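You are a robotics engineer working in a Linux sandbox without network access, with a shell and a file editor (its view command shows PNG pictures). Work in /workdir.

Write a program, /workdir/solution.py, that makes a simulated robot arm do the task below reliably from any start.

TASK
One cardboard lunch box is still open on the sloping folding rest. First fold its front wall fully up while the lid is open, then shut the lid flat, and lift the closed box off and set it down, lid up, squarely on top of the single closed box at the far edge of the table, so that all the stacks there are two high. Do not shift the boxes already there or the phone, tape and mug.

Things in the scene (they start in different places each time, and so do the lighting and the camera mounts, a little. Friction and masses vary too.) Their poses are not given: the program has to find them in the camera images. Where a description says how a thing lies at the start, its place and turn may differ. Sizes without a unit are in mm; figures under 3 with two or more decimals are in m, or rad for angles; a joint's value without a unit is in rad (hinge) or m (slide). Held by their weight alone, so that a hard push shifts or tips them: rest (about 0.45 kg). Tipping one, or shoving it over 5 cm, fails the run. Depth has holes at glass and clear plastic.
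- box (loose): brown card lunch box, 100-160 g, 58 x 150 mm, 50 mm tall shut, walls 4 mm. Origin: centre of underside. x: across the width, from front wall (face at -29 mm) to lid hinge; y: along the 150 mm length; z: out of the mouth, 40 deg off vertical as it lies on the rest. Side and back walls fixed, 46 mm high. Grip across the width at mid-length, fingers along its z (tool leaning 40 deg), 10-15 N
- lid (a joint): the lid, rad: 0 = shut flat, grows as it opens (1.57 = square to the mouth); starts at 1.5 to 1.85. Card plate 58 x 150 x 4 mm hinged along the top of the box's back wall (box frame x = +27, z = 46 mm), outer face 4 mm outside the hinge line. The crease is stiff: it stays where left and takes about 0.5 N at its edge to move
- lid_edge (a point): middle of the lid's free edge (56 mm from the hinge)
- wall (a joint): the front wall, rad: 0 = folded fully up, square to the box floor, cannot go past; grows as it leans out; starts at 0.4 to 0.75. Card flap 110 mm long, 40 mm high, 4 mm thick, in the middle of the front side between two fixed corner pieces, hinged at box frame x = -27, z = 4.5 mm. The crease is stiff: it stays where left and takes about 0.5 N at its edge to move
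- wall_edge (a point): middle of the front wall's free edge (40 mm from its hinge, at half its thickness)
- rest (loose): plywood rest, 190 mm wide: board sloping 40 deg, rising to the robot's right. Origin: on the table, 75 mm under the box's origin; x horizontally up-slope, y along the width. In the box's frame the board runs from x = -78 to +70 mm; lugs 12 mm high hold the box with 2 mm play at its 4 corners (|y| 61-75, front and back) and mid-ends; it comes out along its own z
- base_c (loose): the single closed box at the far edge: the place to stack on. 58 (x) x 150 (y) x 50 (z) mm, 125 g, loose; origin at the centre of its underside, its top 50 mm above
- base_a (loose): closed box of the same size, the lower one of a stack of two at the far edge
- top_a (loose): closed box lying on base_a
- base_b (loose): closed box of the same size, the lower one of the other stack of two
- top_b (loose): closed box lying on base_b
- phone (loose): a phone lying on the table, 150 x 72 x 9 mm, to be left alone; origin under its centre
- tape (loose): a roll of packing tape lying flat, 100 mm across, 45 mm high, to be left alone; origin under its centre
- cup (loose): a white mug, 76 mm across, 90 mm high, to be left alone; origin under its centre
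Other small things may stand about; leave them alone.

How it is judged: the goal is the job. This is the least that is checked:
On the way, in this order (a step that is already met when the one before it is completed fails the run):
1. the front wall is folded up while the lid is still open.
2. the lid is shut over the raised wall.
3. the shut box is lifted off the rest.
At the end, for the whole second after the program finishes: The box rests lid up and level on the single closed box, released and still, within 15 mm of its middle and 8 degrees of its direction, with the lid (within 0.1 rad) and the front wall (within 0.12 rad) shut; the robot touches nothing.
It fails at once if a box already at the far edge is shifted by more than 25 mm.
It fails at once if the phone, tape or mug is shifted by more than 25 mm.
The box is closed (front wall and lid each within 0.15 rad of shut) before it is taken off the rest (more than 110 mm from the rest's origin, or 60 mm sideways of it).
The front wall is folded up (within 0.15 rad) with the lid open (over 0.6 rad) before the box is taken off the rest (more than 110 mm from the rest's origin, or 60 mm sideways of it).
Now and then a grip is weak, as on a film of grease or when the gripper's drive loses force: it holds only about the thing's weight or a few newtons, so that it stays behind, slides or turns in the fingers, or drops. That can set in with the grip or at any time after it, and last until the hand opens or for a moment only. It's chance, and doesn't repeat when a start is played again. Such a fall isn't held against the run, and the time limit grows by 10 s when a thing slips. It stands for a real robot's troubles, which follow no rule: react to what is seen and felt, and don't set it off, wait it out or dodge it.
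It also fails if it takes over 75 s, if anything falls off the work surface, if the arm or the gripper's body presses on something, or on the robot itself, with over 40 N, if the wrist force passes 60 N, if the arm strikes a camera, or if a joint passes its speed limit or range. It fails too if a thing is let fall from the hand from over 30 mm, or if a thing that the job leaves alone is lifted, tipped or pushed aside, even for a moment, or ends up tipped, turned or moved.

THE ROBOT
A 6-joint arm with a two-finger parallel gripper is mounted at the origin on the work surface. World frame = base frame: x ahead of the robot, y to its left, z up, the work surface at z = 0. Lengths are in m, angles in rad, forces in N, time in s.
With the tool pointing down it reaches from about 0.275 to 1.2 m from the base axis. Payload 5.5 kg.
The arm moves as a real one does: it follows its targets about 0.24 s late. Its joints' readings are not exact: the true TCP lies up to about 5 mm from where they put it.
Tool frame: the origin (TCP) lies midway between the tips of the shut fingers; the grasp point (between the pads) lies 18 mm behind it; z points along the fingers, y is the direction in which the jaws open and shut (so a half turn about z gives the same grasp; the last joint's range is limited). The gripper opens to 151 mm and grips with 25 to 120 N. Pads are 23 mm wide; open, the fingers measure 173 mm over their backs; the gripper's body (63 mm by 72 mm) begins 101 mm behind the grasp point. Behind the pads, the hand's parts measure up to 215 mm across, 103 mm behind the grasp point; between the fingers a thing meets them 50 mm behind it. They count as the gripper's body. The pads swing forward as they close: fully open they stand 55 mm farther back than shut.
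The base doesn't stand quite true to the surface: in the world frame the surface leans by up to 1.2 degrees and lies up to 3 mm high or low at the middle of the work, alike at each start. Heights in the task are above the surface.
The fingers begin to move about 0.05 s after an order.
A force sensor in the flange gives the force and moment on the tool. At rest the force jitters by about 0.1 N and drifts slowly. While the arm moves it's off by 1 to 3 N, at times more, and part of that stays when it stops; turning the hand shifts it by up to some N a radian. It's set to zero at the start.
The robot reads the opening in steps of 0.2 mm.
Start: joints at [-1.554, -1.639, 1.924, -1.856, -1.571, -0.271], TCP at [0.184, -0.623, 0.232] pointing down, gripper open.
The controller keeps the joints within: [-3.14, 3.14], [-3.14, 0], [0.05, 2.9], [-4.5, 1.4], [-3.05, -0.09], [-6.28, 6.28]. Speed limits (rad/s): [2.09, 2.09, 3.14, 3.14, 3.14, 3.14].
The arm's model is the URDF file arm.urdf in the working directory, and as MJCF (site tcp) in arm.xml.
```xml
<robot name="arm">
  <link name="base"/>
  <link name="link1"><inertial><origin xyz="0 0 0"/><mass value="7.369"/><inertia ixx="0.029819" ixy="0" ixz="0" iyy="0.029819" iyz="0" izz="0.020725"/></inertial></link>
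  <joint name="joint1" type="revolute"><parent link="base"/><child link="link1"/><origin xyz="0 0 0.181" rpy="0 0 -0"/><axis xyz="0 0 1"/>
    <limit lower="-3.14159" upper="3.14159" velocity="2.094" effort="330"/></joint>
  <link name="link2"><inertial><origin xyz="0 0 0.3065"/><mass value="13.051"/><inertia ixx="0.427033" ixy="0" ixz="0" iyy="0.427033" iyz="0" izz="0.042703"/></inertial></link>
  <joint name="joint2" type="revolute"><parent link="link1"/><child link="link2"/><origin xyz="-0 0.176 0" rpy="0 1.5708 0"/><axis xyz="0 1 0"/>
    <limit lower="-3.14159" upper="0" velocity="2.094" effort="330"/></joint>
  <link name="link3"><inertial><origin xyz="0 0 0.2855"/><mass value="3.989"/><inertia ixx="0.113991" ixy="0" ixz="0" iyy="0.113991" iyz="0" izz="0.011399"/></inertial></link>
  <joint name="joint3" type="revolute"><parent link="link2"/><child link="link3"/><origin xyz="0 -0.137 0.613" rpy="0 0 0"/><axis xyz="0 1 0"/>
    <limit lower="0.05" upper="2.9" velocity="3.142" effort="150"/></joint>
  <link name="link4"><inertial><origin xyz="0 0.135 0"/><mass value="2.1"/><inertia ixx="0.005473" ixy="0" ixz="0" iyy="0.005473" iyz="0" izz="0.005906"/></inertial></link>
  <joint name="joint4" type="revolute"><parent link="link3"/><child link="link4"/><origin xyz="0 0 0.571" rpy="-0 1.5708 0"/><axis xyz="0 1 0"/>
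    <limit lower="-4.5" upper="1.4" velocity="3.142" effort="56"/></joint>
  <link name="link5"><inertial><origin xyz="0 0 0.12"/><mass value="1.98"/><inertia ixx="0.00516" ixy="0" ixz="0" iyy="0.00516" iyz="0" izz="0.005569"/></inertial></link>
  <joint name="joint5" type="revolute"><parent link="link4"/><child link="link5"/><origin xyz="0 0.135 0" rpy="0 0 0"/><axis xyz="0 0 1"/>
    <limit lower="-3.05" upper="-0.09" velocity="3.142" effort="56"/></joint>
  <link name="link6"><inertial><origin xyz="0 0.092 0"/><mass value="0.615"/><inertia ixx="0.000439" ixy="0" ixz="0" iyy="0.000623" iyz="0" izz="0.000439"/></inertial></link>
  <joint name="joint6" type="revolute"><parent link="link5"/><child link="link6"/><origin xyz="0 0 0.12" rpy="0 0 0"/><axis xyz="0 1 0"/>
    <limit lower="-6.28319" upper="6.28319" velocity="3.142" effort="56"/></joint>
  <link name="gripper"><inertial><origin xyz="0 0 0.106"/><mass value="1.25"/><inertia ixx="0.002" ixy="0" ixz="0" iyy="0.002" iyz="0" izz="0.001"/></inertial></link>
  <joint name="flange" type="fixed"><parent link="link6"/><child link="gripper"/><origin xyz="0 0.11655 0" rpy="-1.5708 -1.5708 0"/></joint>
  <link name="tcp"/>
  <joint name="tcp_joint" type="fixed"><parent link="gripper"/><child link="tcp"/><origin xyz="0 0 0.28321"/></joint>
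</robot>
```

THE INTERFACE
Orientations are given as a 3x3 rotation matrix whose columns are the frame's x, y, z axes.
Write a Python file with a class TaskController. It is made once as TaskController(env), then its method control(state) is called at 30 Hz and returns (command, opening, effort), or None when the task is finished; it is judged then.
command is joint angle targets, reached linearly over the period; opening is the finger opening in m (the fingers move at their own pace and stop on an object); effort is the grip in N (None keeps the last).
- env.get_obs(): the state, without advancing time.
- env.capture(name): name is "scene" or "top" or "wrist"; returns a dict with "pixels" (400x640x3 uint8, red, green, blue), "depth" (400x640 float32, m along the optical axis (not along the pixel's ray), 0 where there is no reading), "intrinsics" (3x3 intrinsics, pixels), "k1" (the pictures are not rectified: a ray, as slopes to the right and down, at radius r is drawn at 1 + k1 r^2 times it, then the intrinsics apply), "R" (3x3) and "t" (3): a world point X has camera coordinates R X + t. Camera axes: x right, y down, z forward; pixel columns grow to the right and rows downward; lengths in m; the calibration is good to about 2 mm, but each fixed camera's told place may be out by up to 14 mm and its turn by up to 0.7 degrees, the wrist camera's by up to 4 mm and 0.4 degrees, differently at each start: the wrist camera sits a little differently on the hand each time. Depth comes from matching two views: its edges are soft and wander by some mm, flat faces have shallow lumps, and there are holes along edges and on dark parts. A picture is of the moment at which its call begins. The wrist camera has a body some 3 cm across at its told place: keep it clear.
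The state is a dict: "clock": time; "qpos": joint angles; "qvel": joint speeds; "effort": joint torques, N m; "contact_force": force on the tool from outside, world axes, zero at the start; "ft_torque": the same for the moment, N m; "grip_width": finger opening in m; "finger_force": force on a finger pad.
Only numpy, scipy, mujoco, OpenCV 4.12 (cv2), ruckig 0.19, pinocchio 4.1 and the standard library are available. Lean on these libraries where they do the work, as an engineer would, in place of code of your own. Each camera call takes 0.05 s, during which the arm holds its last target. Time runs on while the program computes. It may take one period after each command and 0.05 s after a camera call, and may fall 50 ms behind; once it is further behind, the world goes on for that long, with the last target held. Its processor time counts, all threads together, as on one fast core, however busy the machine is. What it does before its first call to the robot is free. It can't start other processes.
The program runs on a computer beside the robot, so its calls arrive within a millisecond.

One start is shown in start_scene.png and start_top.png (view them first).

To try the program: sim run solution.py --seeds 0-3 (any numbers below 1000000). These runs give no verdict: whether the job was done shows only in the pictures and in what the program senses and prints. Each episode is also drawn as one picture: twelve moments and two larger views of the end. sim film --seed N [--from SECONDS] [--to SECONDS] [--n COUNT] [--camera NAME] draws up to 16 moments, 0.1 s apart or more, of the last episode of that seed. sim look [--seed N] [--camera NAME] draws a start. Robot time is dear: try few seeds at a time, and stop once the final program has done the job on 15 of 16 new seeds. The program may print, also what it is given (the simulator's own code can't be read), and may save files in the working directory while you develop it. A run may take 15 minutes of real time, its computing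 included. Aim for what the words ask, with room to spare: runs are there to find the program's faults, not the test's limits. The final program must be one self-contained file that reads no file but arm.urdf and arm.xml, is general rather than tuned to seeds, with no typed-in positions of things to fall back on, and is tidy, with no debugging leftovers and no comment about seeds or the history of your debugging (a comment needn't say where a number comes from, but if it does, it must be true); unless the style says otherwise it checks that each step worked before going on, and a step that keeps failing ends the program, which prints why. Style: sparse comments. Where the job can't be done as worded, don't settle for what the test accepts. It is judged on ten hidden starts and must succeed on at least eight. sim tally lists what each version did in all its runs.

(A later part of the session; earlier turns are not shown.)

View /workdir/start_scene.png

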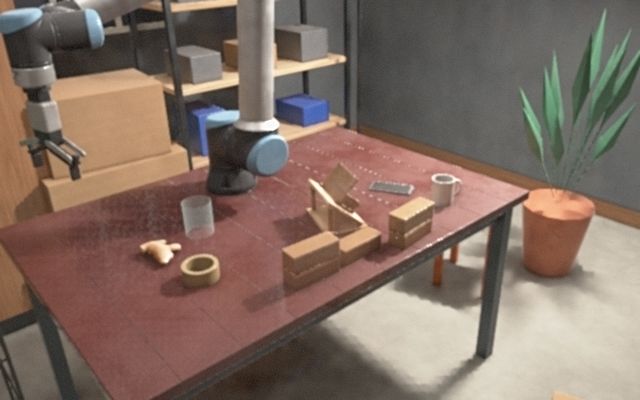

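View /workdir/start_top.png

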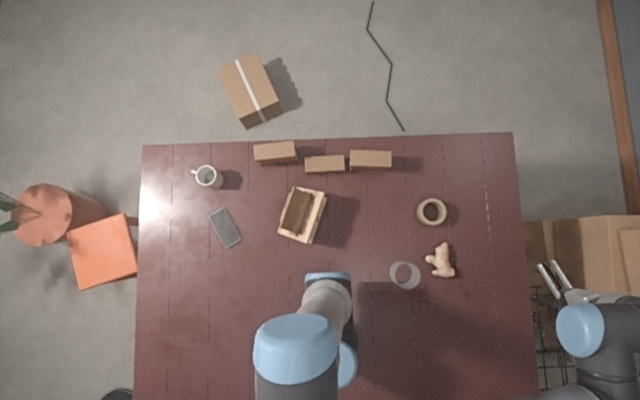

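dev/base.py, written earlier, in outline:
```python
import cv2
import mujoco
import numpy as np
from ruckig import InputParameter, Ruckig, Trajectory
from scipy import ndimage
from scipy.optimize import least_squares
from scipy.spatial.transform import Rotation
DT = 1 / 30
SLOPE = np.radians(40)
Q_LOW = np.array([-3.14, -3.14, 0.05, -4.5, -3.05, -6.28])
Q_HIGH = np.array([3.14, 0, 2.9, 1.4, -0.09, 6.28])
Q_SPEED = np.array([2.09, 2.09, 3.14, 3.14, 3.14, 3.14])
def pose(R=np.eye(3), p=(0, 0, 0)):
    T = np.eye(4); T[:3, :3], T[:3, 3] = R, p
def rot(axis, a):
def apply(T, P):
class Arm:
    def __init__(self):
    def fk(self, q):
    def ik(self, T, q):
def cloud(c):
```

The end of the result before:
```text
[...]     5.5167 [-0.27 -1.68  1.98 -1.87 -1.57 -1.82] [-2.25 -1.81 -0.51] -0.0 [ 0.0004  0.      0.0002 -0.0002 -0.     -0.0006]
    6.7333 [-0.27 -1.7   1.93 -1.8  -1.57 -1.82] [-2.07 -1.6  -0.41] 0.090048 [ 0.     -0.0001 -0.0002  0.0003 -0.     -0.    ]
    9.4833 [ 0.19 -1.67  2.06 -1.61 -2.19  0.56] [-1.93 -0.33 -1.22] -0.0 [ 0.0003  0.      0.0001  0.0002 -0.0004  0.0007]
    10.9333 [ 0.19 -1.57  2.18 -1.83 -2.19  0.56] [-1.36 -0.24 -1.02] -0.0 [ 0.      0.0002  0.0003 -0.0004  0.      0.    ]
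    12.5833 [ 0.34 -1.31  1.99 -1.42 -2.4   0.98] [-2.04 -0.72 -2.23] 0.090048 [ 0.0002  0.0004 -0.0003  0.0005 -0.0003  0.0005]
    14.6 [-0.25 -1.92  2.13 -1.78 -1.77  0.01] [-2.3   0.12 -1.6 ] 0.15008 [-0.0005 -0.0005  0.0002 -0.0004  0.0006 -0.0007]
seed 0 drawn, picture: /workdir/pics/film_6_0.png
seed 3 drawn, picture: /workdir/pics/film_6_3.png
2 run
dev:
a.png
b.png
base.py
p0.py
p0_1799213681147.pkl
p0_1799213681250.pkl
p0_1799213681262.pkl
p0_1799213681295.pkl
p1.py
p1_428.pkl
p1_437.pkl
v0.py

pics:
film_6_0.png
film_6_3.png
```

```bash
cd /workdir; cat > dev/v1.py <<'E'
import sys,pickle;sys.path.insert(0,'dev')
from base import *
d=pickle.load(open(sys.argv[1],'rb'));ims=[]
for c in d['log']:
    D=c['depth'];h=cv2.applyColorMap(np.clip((D-.15)/.35*255,0,255).astype('u1'),cv2.COLORMAP_TURBO);h[D==0]=0
    ims.append(np.vstack([c['pixels'][...,::-1],h]));print(D[D>0].min())
cv2.imwrite('dev/a.png',np.vstack([np.hstack(ims[:3]),np.hstack(ims[3:])]))
E
python dev/v1.py dev/p1_428.pkl
```

View /workdir/dev/a.png

View /workdir/pics/film_6_0.png

```text
0.09488881
0.094995834
0.09499326
0.09537951
0.09448847
0.09464426
```

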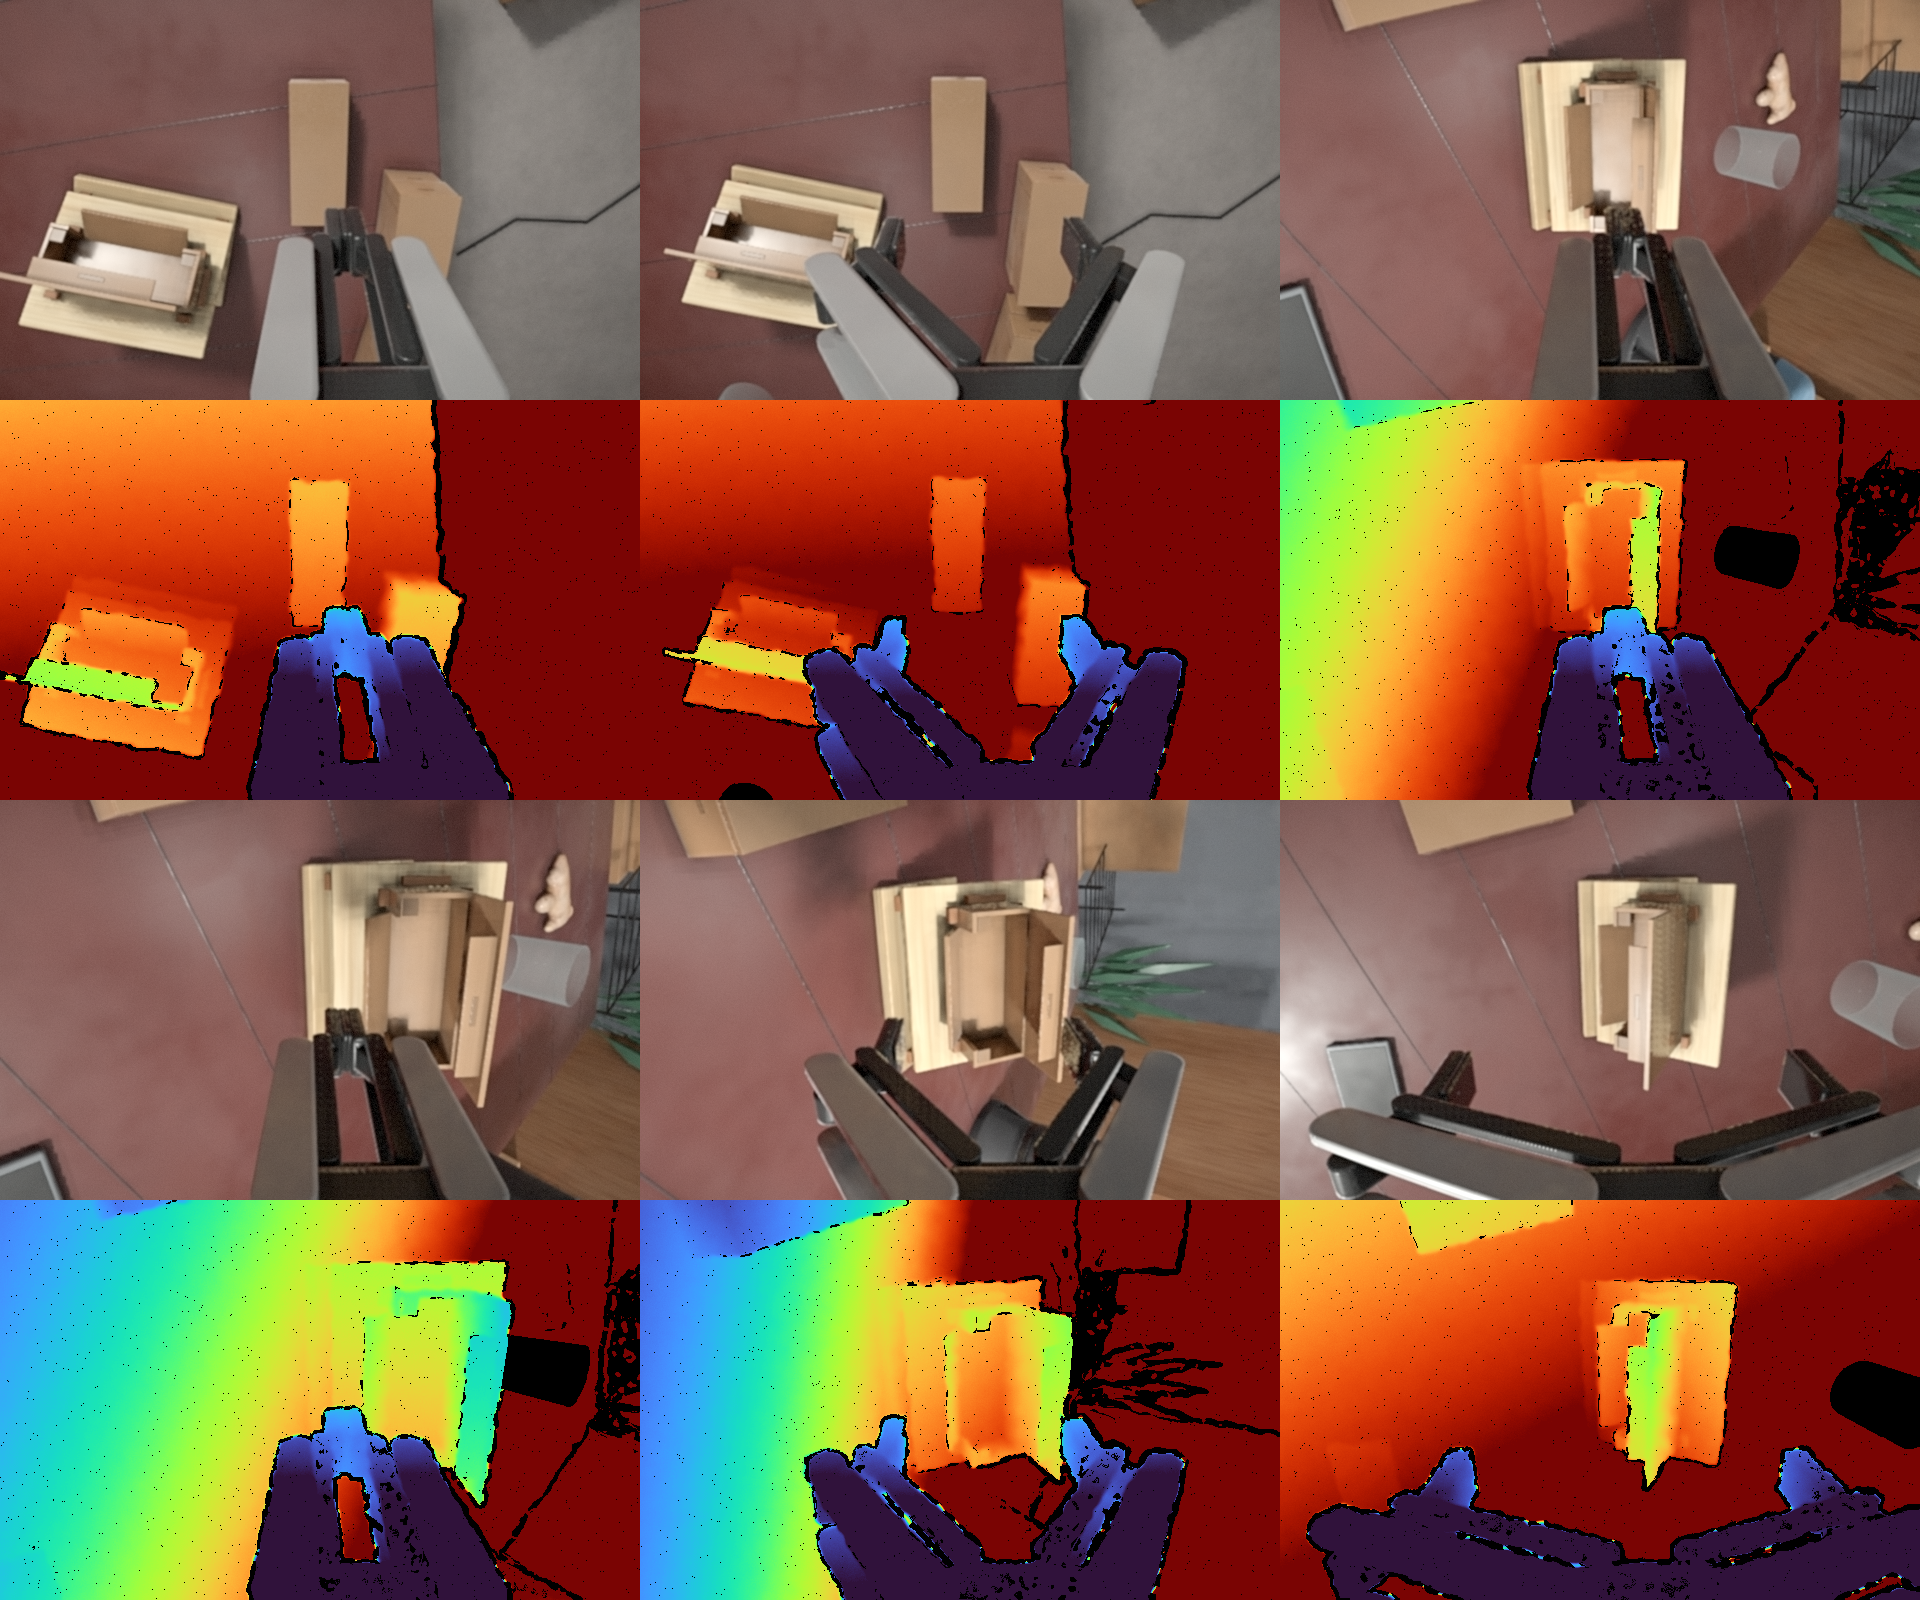

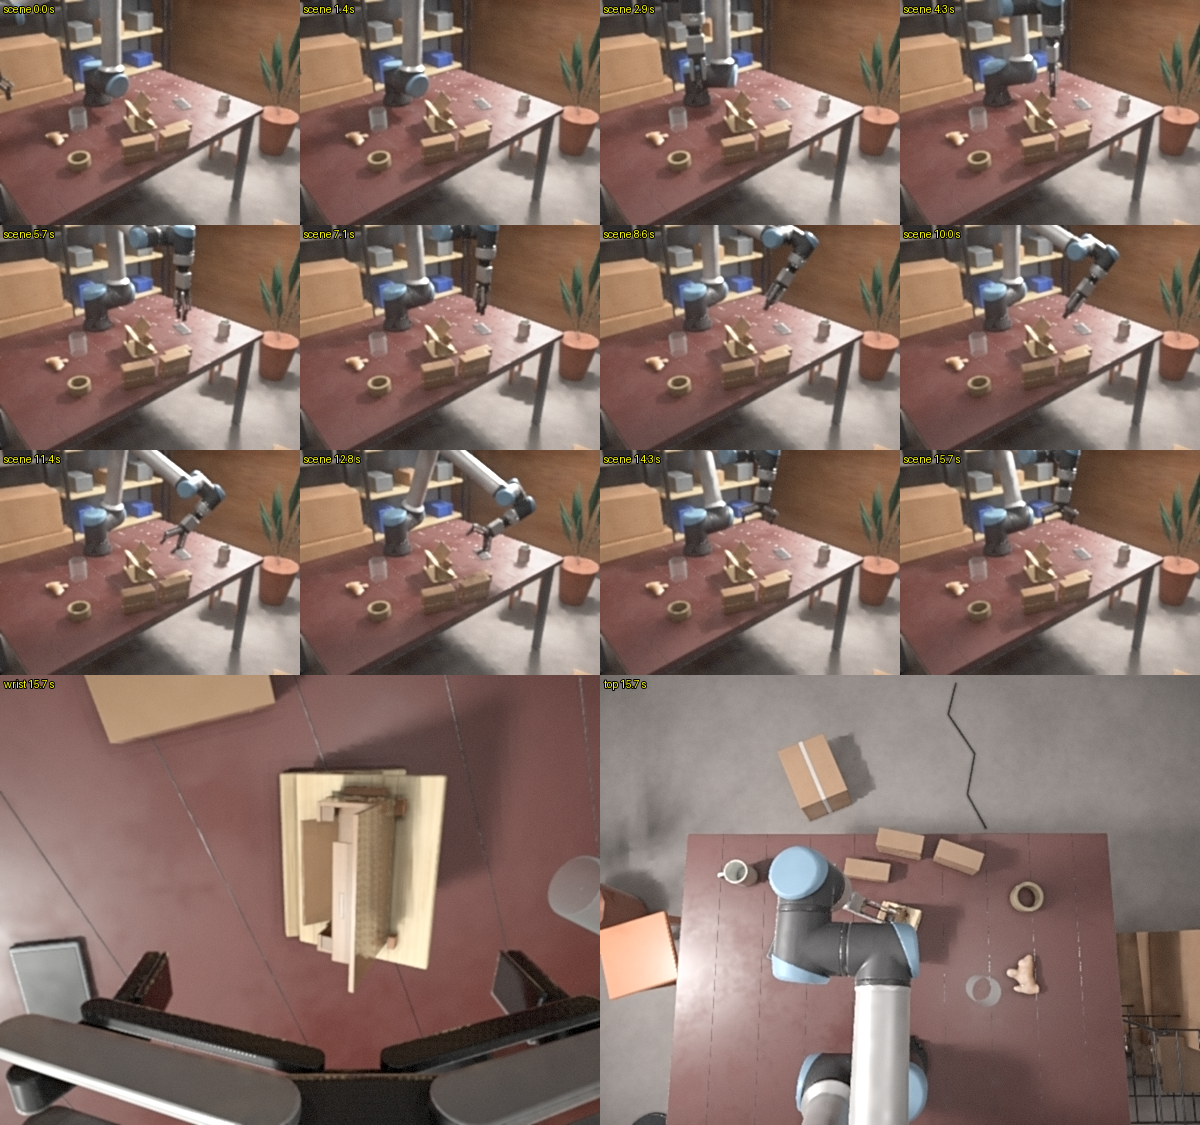

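```bash
cd /workdir; cat > dev/v2.py <<'E'
import sys,pickle;sys.path.insert(0,'dev')
from base import *
def plot(pts,x0,x1,y0,y1,s=3500,col=(0,0,0),im=None):
    W,H=int((x1-x0)*s),int((y1-y0)*s)
    if im is None:
        im=np.full((H,W,3),255,'u1')
        for g in np.arange(-.4,.4,.01):
            c=(120,120,255) if abs(g)<1e-6 else (190,190,190) if abs(round(g*100))%5==0 else (235,235,235)
            cv2.line(im,(int((g-x0)*s),0),(int((g-x0)*s),H),c);cv2.line(im,(0,int((y1-g)*s)),(W,int((y1-g)*s)),c)
    u=((pts[:,0]-x0)*s).astype(int);v=((y1-pts[:,1])*s).astype(int);k=(u>=0)&(u<W)&(v>=0)&(v<H);im[v[k],u[k]]=col
    return im
if __name__=='__main__':
  rows=[]
  for f in sys.argv[1:]:
    d=pickle.load(open(f,'rb'));ims=[]
    for c in d['log'][2:5]:
        P=apply(inv(d['B']),cloud(c)[c['depth']>.24]);P=P[np.abs(P[:,1])<.04]
        ims.append(plot(P[:,[0,2]],-.1,.09,-.02,.12))
    rows.append(np.hstack(ims))
  cv2.imwrite('dev/a.png',np.vstack(rows))
  rows=[]
  for f in sys.argv[1:]:
    d=pickle.load(open(f,'rb'));ims=[]
    for c in d['log'][0:2]:
        P=apply(inv(c['T']),cloud(c)[(c['depth']<.28)&(c['depth']>0)])
        ims+=[plot(P[:,[1,2]],-.09,.09,-.15,.02),plot(P[:,[0,2]],-.04,.05,-.15,.02)]
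    rows.append(np.hstack(ims))
  cv2.imwrite('dev/b.png',np.vstack(rows))
  c=d['log'][3];cv2.imwrite('dev/c.png',np.hstack([cv2.resize(c['pixels'][30:330,240:540,::-1],None,fx=3,fy=3,interpolation=2) for c in d['log'][3:5]]))
E
python dev/v2.py dev/p1_*.pkl
```

View /workdir/dev/a.png

View /workdir/dev/b.png

View /workdir/dev/c.png

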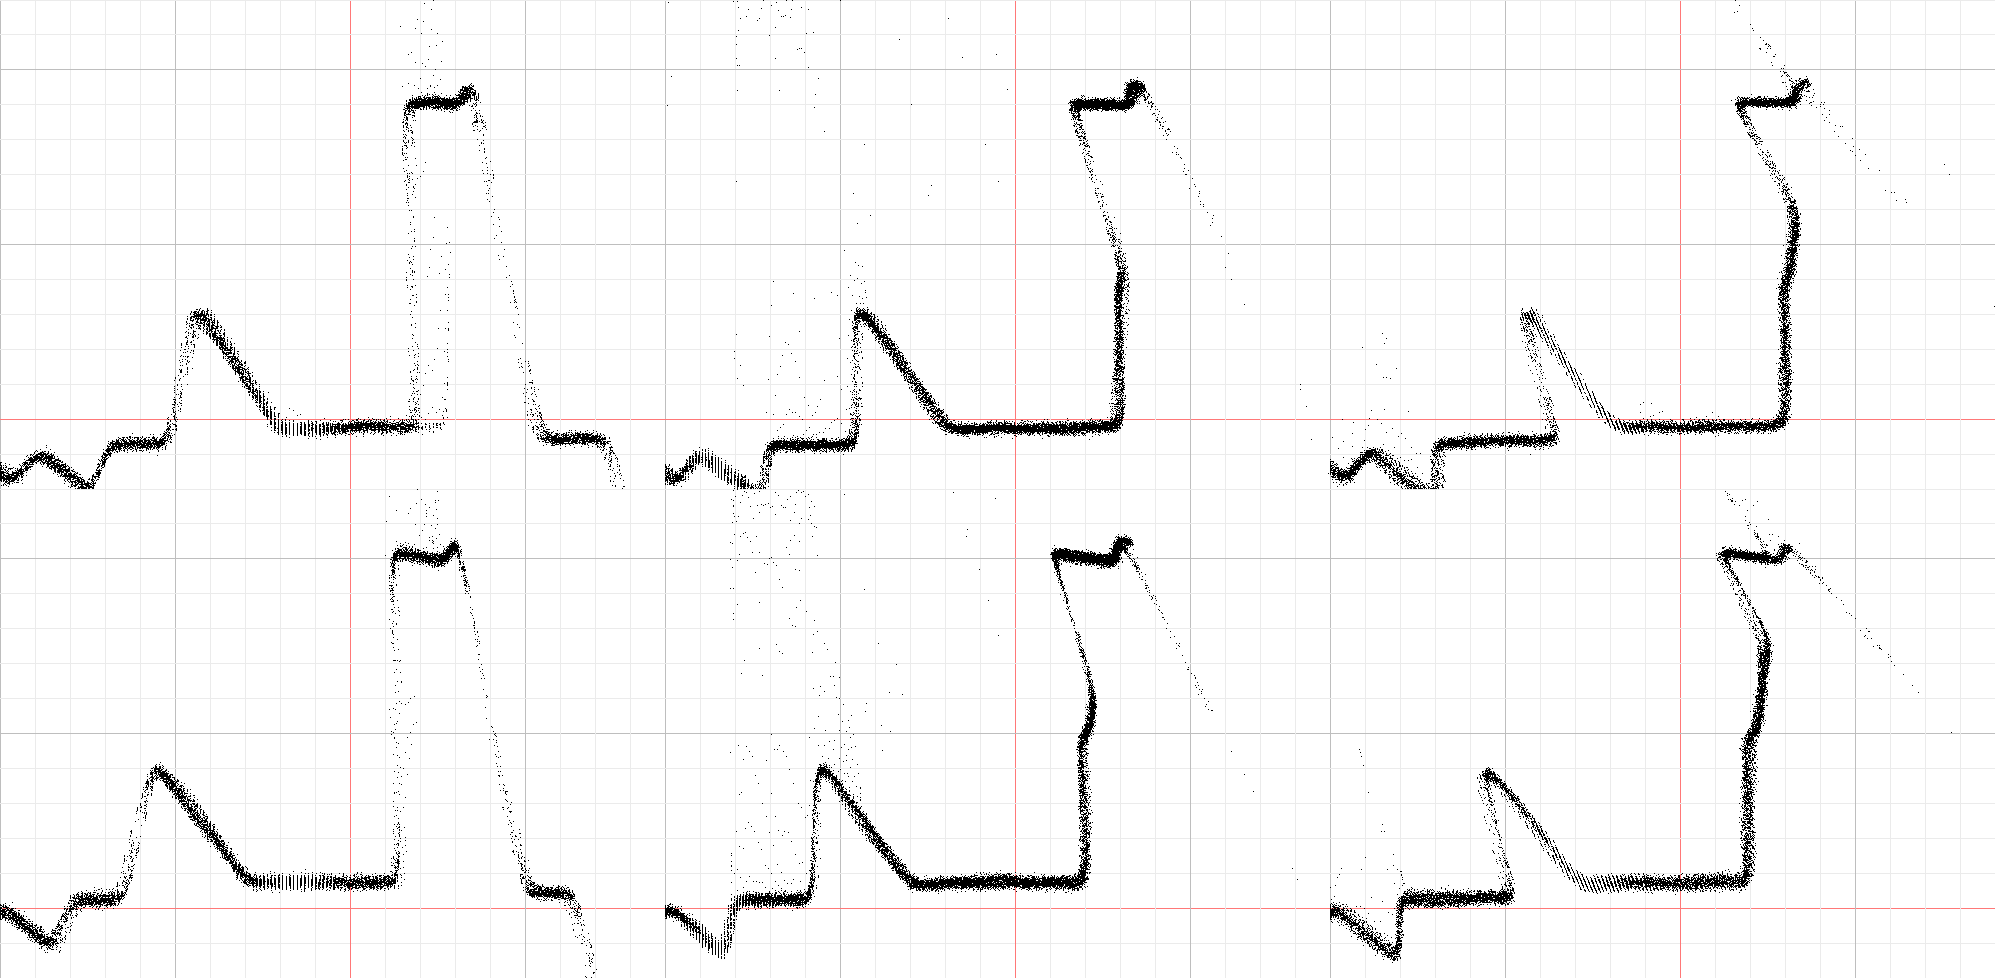

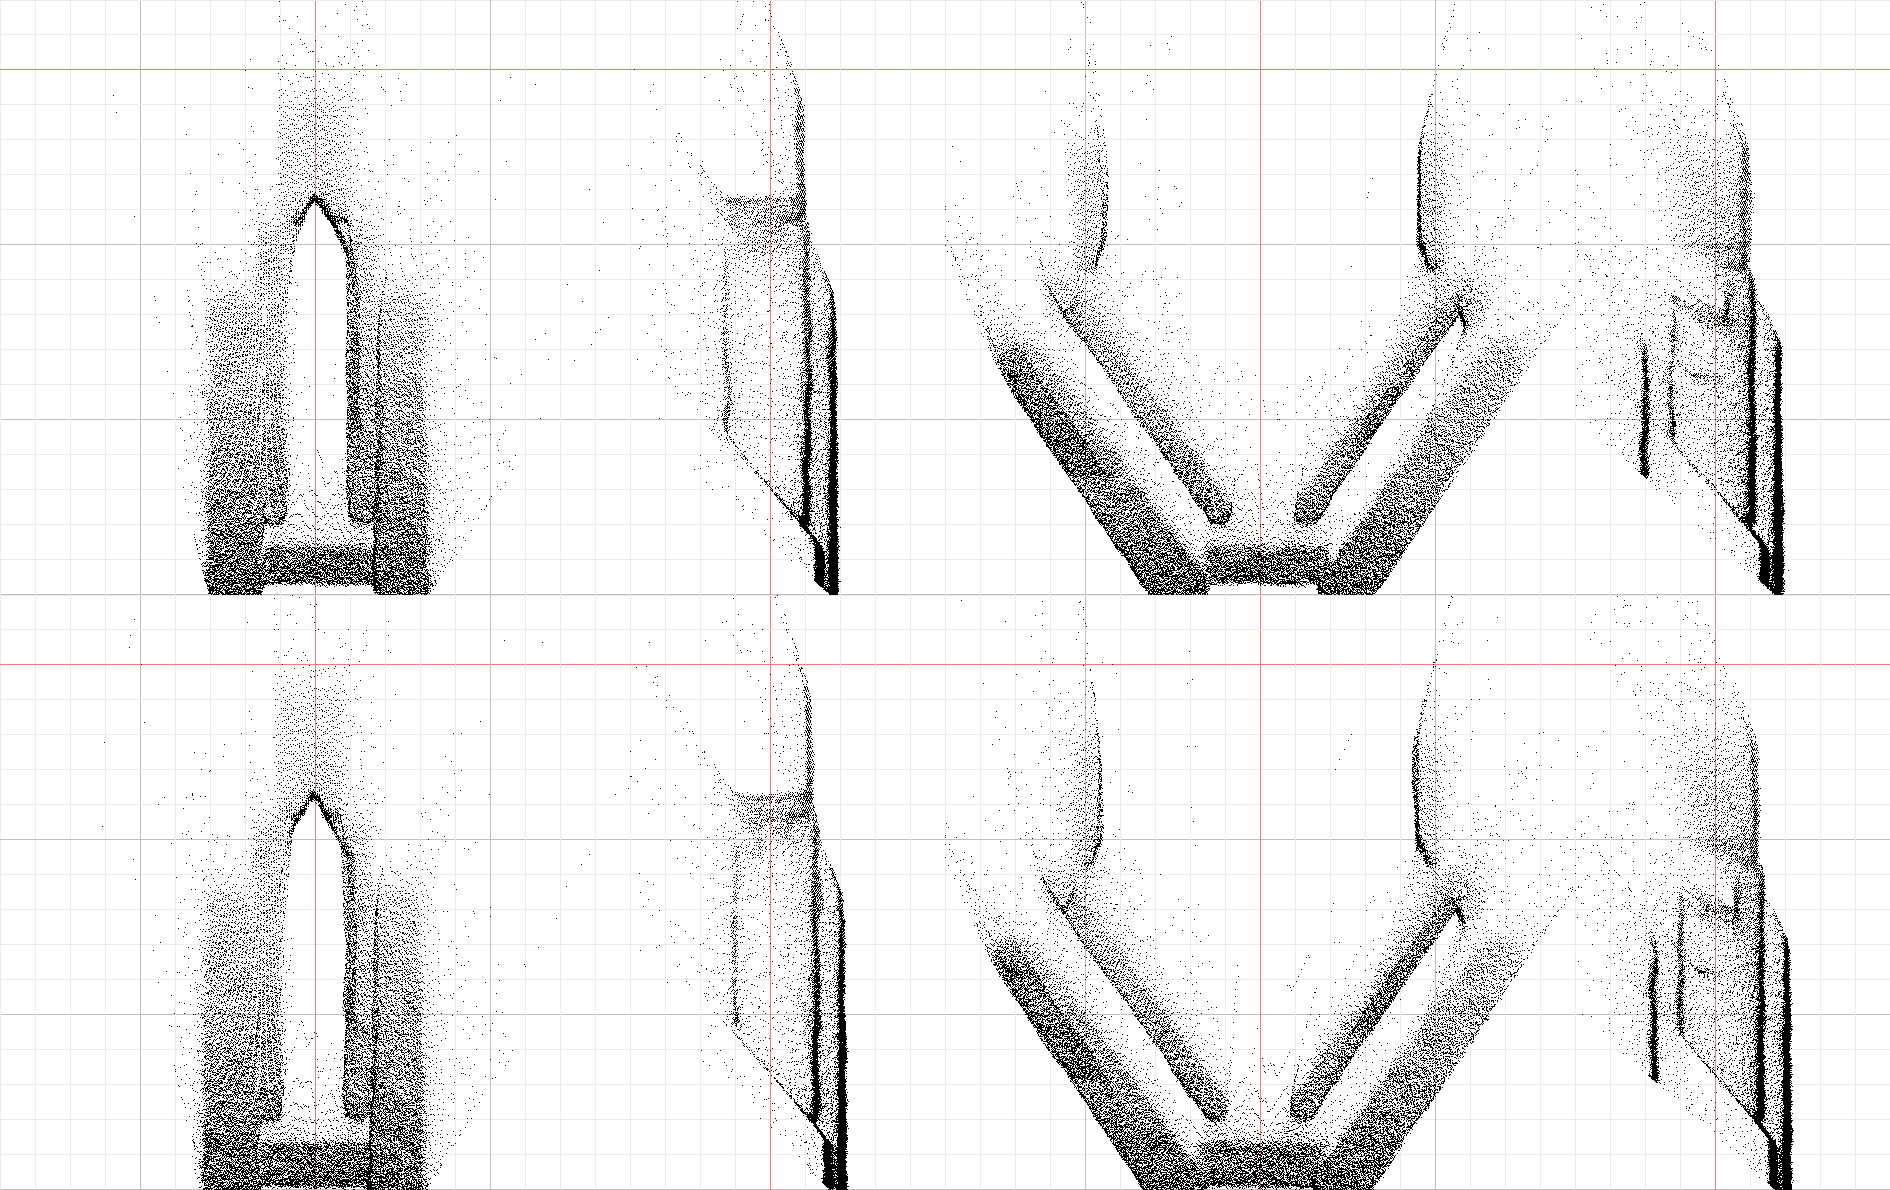

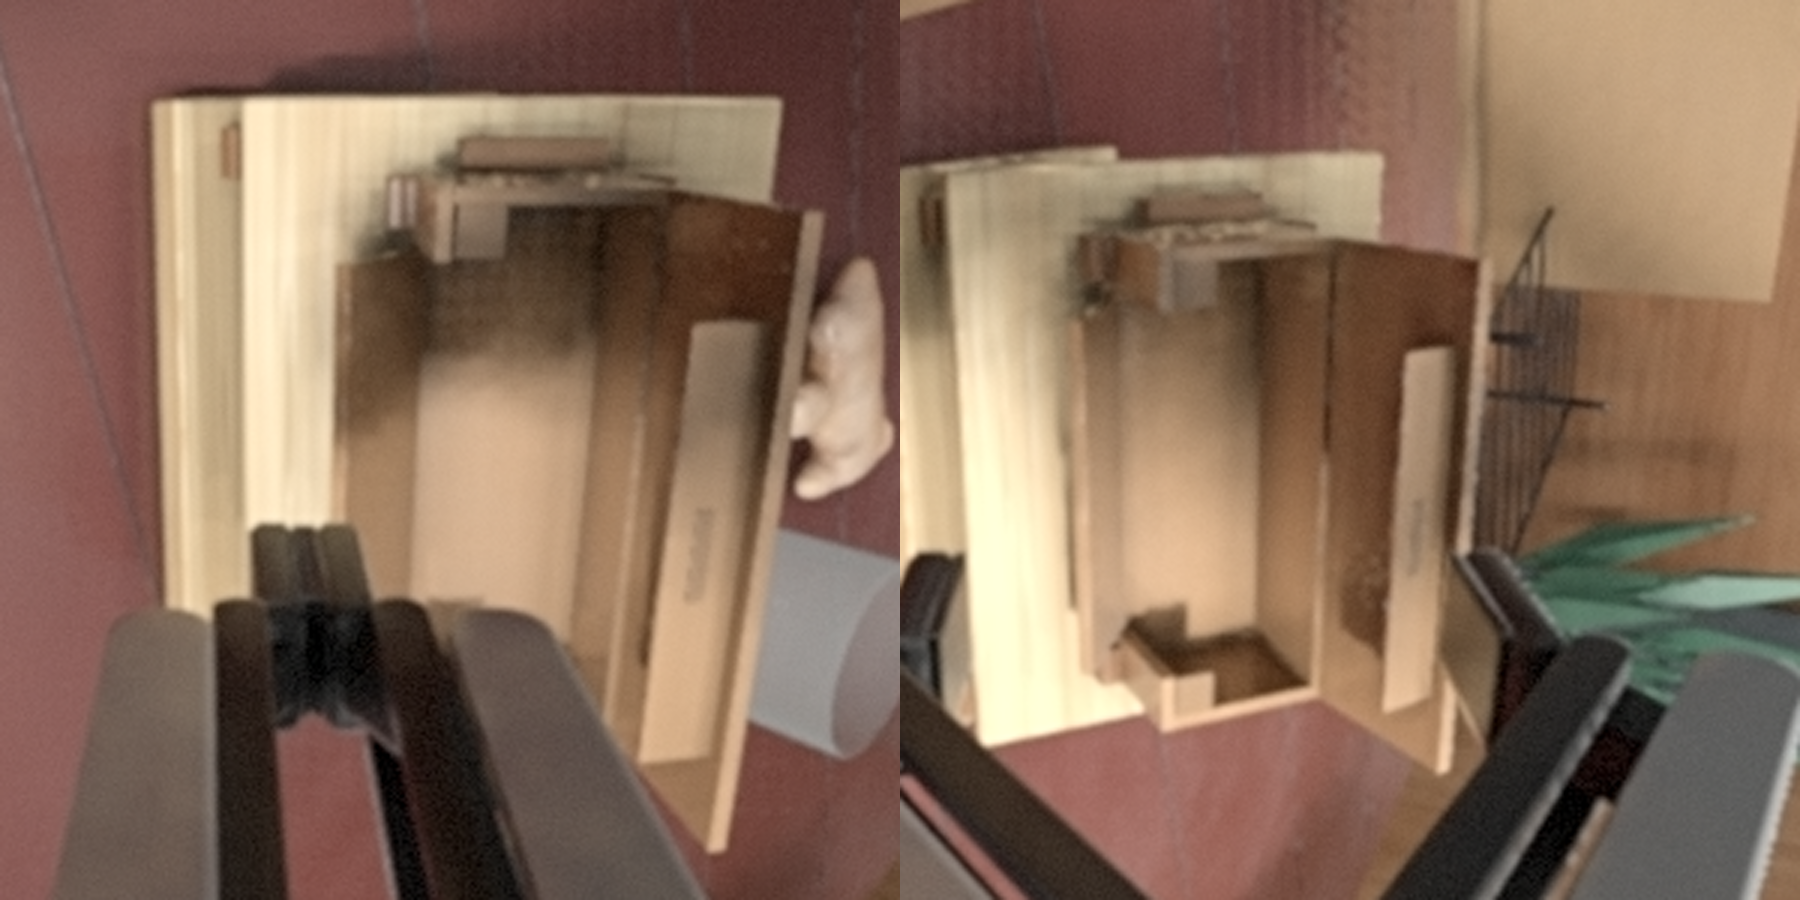

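```bash
cd /workdir; cat > solution.py <<'E'
"""Close the lunch box on its sloping rest and stack it on the single box at the far edge."""
from dataclasses import dataclass
from functools import lru_cache

import cv2
import mujoco
import numpy as np
from numpy.linalg import inv, norm
from ruckig import InputParameter, Ruckig, Trajectory
from scipy import ndimage
from scipy.optimize import least_squares
from scipy.spatial.transform import Rotation, Slerp

cv2.setNumThreads(1)

DT = 1 / 30
Q_LOW = np.array([-3.14, -3.14, 0.05, -4.5, -3.05, -6.28])
Q_HIGH = np.array([3.14, 0.0, 2.9, 1.4, -0.09, 6.28])
Q_SPEED = np.array([2.09, 2.09, 3.14, 3.14, 3.14, 3.14])
FINGER = 0.011  # thickness of one finger
FINGER_LINK = 0.0793

WIDTH, LENGTH, HEIGHT = 0.058, 0.150, 0.050
SLOPE = np.radians(40)
REST_HEIGHT = 0.075
LID_HINGE = np.array([0.027, 0, 0.046])
WALL_HINGE = np.array([-0.027, 0, 0.0045])

# Tool axes in a box's frame: fingers into the mouth, jaws across the width.
ACROSS = np.array([[0.0, 1, 0], [1, 0, 0], [0, 0, -1]])


class Failure(Exception):
    pass


def rot(axis, angle):
    return Rotation.from_euler(axis, angle).as_matrix()


def pose(p=(0, 0, 0), R=np.eye(3)):
    T = np.eye(4)
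    T[:3, :3], T[:3, 3] = R, p
    return T


def apply(T, points):
    return np.asarray(points) @ T[:3, :3].T + T[:3, 3]


# ---------------------------------------------------------------- perception

@lru_cache(maxsize=None)
def pixel_rays(f, cx, cy, k1, shape):
    v, u = np.indices(shape)
    drawn = np.dstack([u - cx, v - cy]) / f
    slopes = drawn
    for _ in range(5):
        slopes = drawn / (1 + k1 * (slopes ** 2).sum(2, keepdims=True))
    return np.dstack([slopes, np.ones(shape)]).astype(np.float32)


class View:
    """One depth picture as world points."""

    def __init__(self, shot, shift=np.zeros(3)):
        K, self.depth = shot["intrinsics"], shot["depth"]
        rays = pixel_rays(K[0, 0], K[0, 2], K[1, 2], shot["k1"], self.depth.shape)
        self.eye = -shot["R"].T @ shot["t"] + shift
        self.grid = (rays * self.depth[..., None]) @ shot["R"] + self.eye
        self.valid = self.depth > 0
        window = np.ones((3, 3), np.uint8)
        step = cv2.dilate(self.depth, window) - cv2.erode(self.depth, window)
        self.smooth = self.valid & (step < 0.03 * self.depth)

    def points(self, frame, low, high, stride=1, edges=False):
        """The points within a block, in that block's frame."""
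        keep = (self.valid if edges else self.smooth)[::stride, ::stride]
        P = apply(inv(frame), self.grid[::stride, ::stride][keep])
        return P[((P > low) & (P < high)).all(1)]


def faces(*blocks):
    """Corners and outward normals of the faces of blocks given as (x0, x1, y0, y1, z0, z1) in mm."""
    result = []
    for block in blocks:
        span = np.reshape(block, (3, 2)) / 1000
        for axis in range(3):
            for side in range(2):
                corners = span.T.copy()
                corners[:, axis] = span[axis, side]
                result.append([*corners, np.eye(3)[axis] * (2 * side - 1)])
    return np.array(result)


TRAY = faces((-29, 29, -75, 75, 0, 4), (25, 29, -75, 75, 0, 46),
             (-29, 29, 71, 75, 0, 46), (-29, 29, -75, -71, 0, 46),
             (-29, -25, 56, 75, 0, 46), (-29, -25, -75, -56, 0, 46))
BOARD = faces((-78, 70, -95, 95, -6, 0))
LID = faces((-56, 2, -75, 75, 0, 4), (-51, -50, -52, 52, -16, 0))
WALL = faces((-2, 2, -55, 55, 0, 40))
SHUT_BOX = faces((-29, 29, -75, 75, 0, 50))


def face_distance(points, eye, frame, part):
    """Signed distance from each point to the part's nearest face among those turned to the eye."""
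    to_part = inv(frame)
    P, eye = apply(to_part, points), apply(to_part, eye)
    low, high, normal = part[((eye - part[:, 0]) * part[:, 2]).sum(1) > 0].transpose(1, 0, 2)
    gap = P[:, None] - np.clip(P[:, None], low, high)
    square = np.einsum("ijk,ijk->ij", gap, gap)
    rows, nearest = np.arange(len(P)), square.argmin(1)
    outside = (gap[rows, nearest] * normal[nearest]).sum(1) >= 0
    return np.sqrt(square[rows, nearest]) * np.where(outside, 1, -1)


@dataclass
class Box:
    frame: np.ndarray
    lid: float = 0.0
    wall: float = 0.0
    match: float = 0.0  # share of the nearby points that lie on the model

    def distance(self, points, eye):
        parts = [(pose(), TRAY), (pose(), BOARD),
                 (pose(LID_HINGE, rot("y", self.lid)), LID),
                 (pose(WALL_HINGE, rot("y", -self.wall)), WALL)]
        d = np.array([face_distance(points, eye, self.frame @ T, part) for T, part in parts])
        return d[np.abs(d).argmin(0), np.arange(len(points))]


def thin(points, count):
    return points[np.linspace(0, len(points) - 1, min(count, len(points))).astype(int)]


def nudge(frame, x):
    return frame @ pose(x[:3], Rotation.from_rotvec(x[3:6]).as_matrix())


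def fit_box(view, guess, hand, scales=(0.006, 0.002, 0.001)):
    """Fit pose, lid and wall of the box on its rest to a wrist view."""
    box = guess
    for scale in scales:
        P = apply(box.frame, view.points(box.frame, (-0.07, -0.09, -0.015), (0.06, 0.09, 0.115), stride=2))
        P = thin(P[apply(inv(hand), P)[:, 2] > 0.015], 900)
        if len(P) < 300:
            raise Failure("the box is not on its rest")
        for joint, angles in (("lid", np.arange(0, 2.2, 0.15)), ("wall", np.arange(0, 1.0, 0.1))):
            trials = [Box(**{**vars(box), joint: a}) for a in angles]
            box = min(trials, key=lambda b: np.minimum(np.abs(b.distance(P, view.eye)), 3 * scale).sum())

        def moved(x, frame=box.frame):
            return Box(nudge(frame, x), *x[6:])

        fit = least_squares(lambda x: moved(x).distance(P, view.eye), np.r_[np.zeros(6), box.lid, box.wall],
                            loss="cauchy", f_scale=scale, x_scale=[1, 1, 1, 15, 15, 15, 20, 25], max_nfev=8)
        box = moved(fit.x)
        box.match = np.mean(np.abs(fit.fun) < 0.003)
    return box
E
cat > dev/t1.py <<'E'
import sys,pickle,time,glob;sys.path[:0]=['.','dev']
from solution import *
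from v2 import plot
np.set_printoptions(precision=1,suppress=True)
for f in glob.glob('dev/p1_*.pkl'):
    d=pickle.load(open(f,'rb'))
    for c in d['log'][2:]:
        t=time.process_time();v=View(c);b=fit_box(v,Box(d['B'],1.7,.55),c['T']);t=time.process_time()-t
        E=inv(d['B'])@b.frame
        print(E[:3,3]*1000,np.degrees(Rotation.from_matrix(E[:3,:3]).as_rotvec()),'%.3f %.3f %.2f t%.2f'%(b.lid,b.wall,b.match,t))
E
OMP_NUM_THREADS=1 python dev/t1.py
```

```text
[-5.7 -3.8  3.9] [-1.3 -0.6 -0.3] 1.694 0.633 0.95 t0.34
[-5.3 -2.9  3.3] [-1.1 -0.4  0.7] 1.715 0.635 0.96 t0.36
[-5.1 -8.   3.5] [-1.3 -0.4  0.4] 1.717 0.635 0.96 t0.36
[-5.4 -5.   4.3] [-1.  -0.8  0.5] 1.717 0.637 0.94 t0.33
[ 4.7 -6.  -6.2] [-0.5 -0.5  2.1] 1.610 0.596 0.94 t0.32
[ 5.4 -5.3 -6.7] [-0.3 -0.5  1.5] 1.609 0.609 0.96 t0.36
[ 5.2 -8.7 -5.9] [-0.5 -0.   1.2] 1.604 0.633 0.96 t0.35
[ 4.2 -7.2 -6.1] [-0.  -0.3  1.3] 1.598 0.608 0.94 t0.35
```

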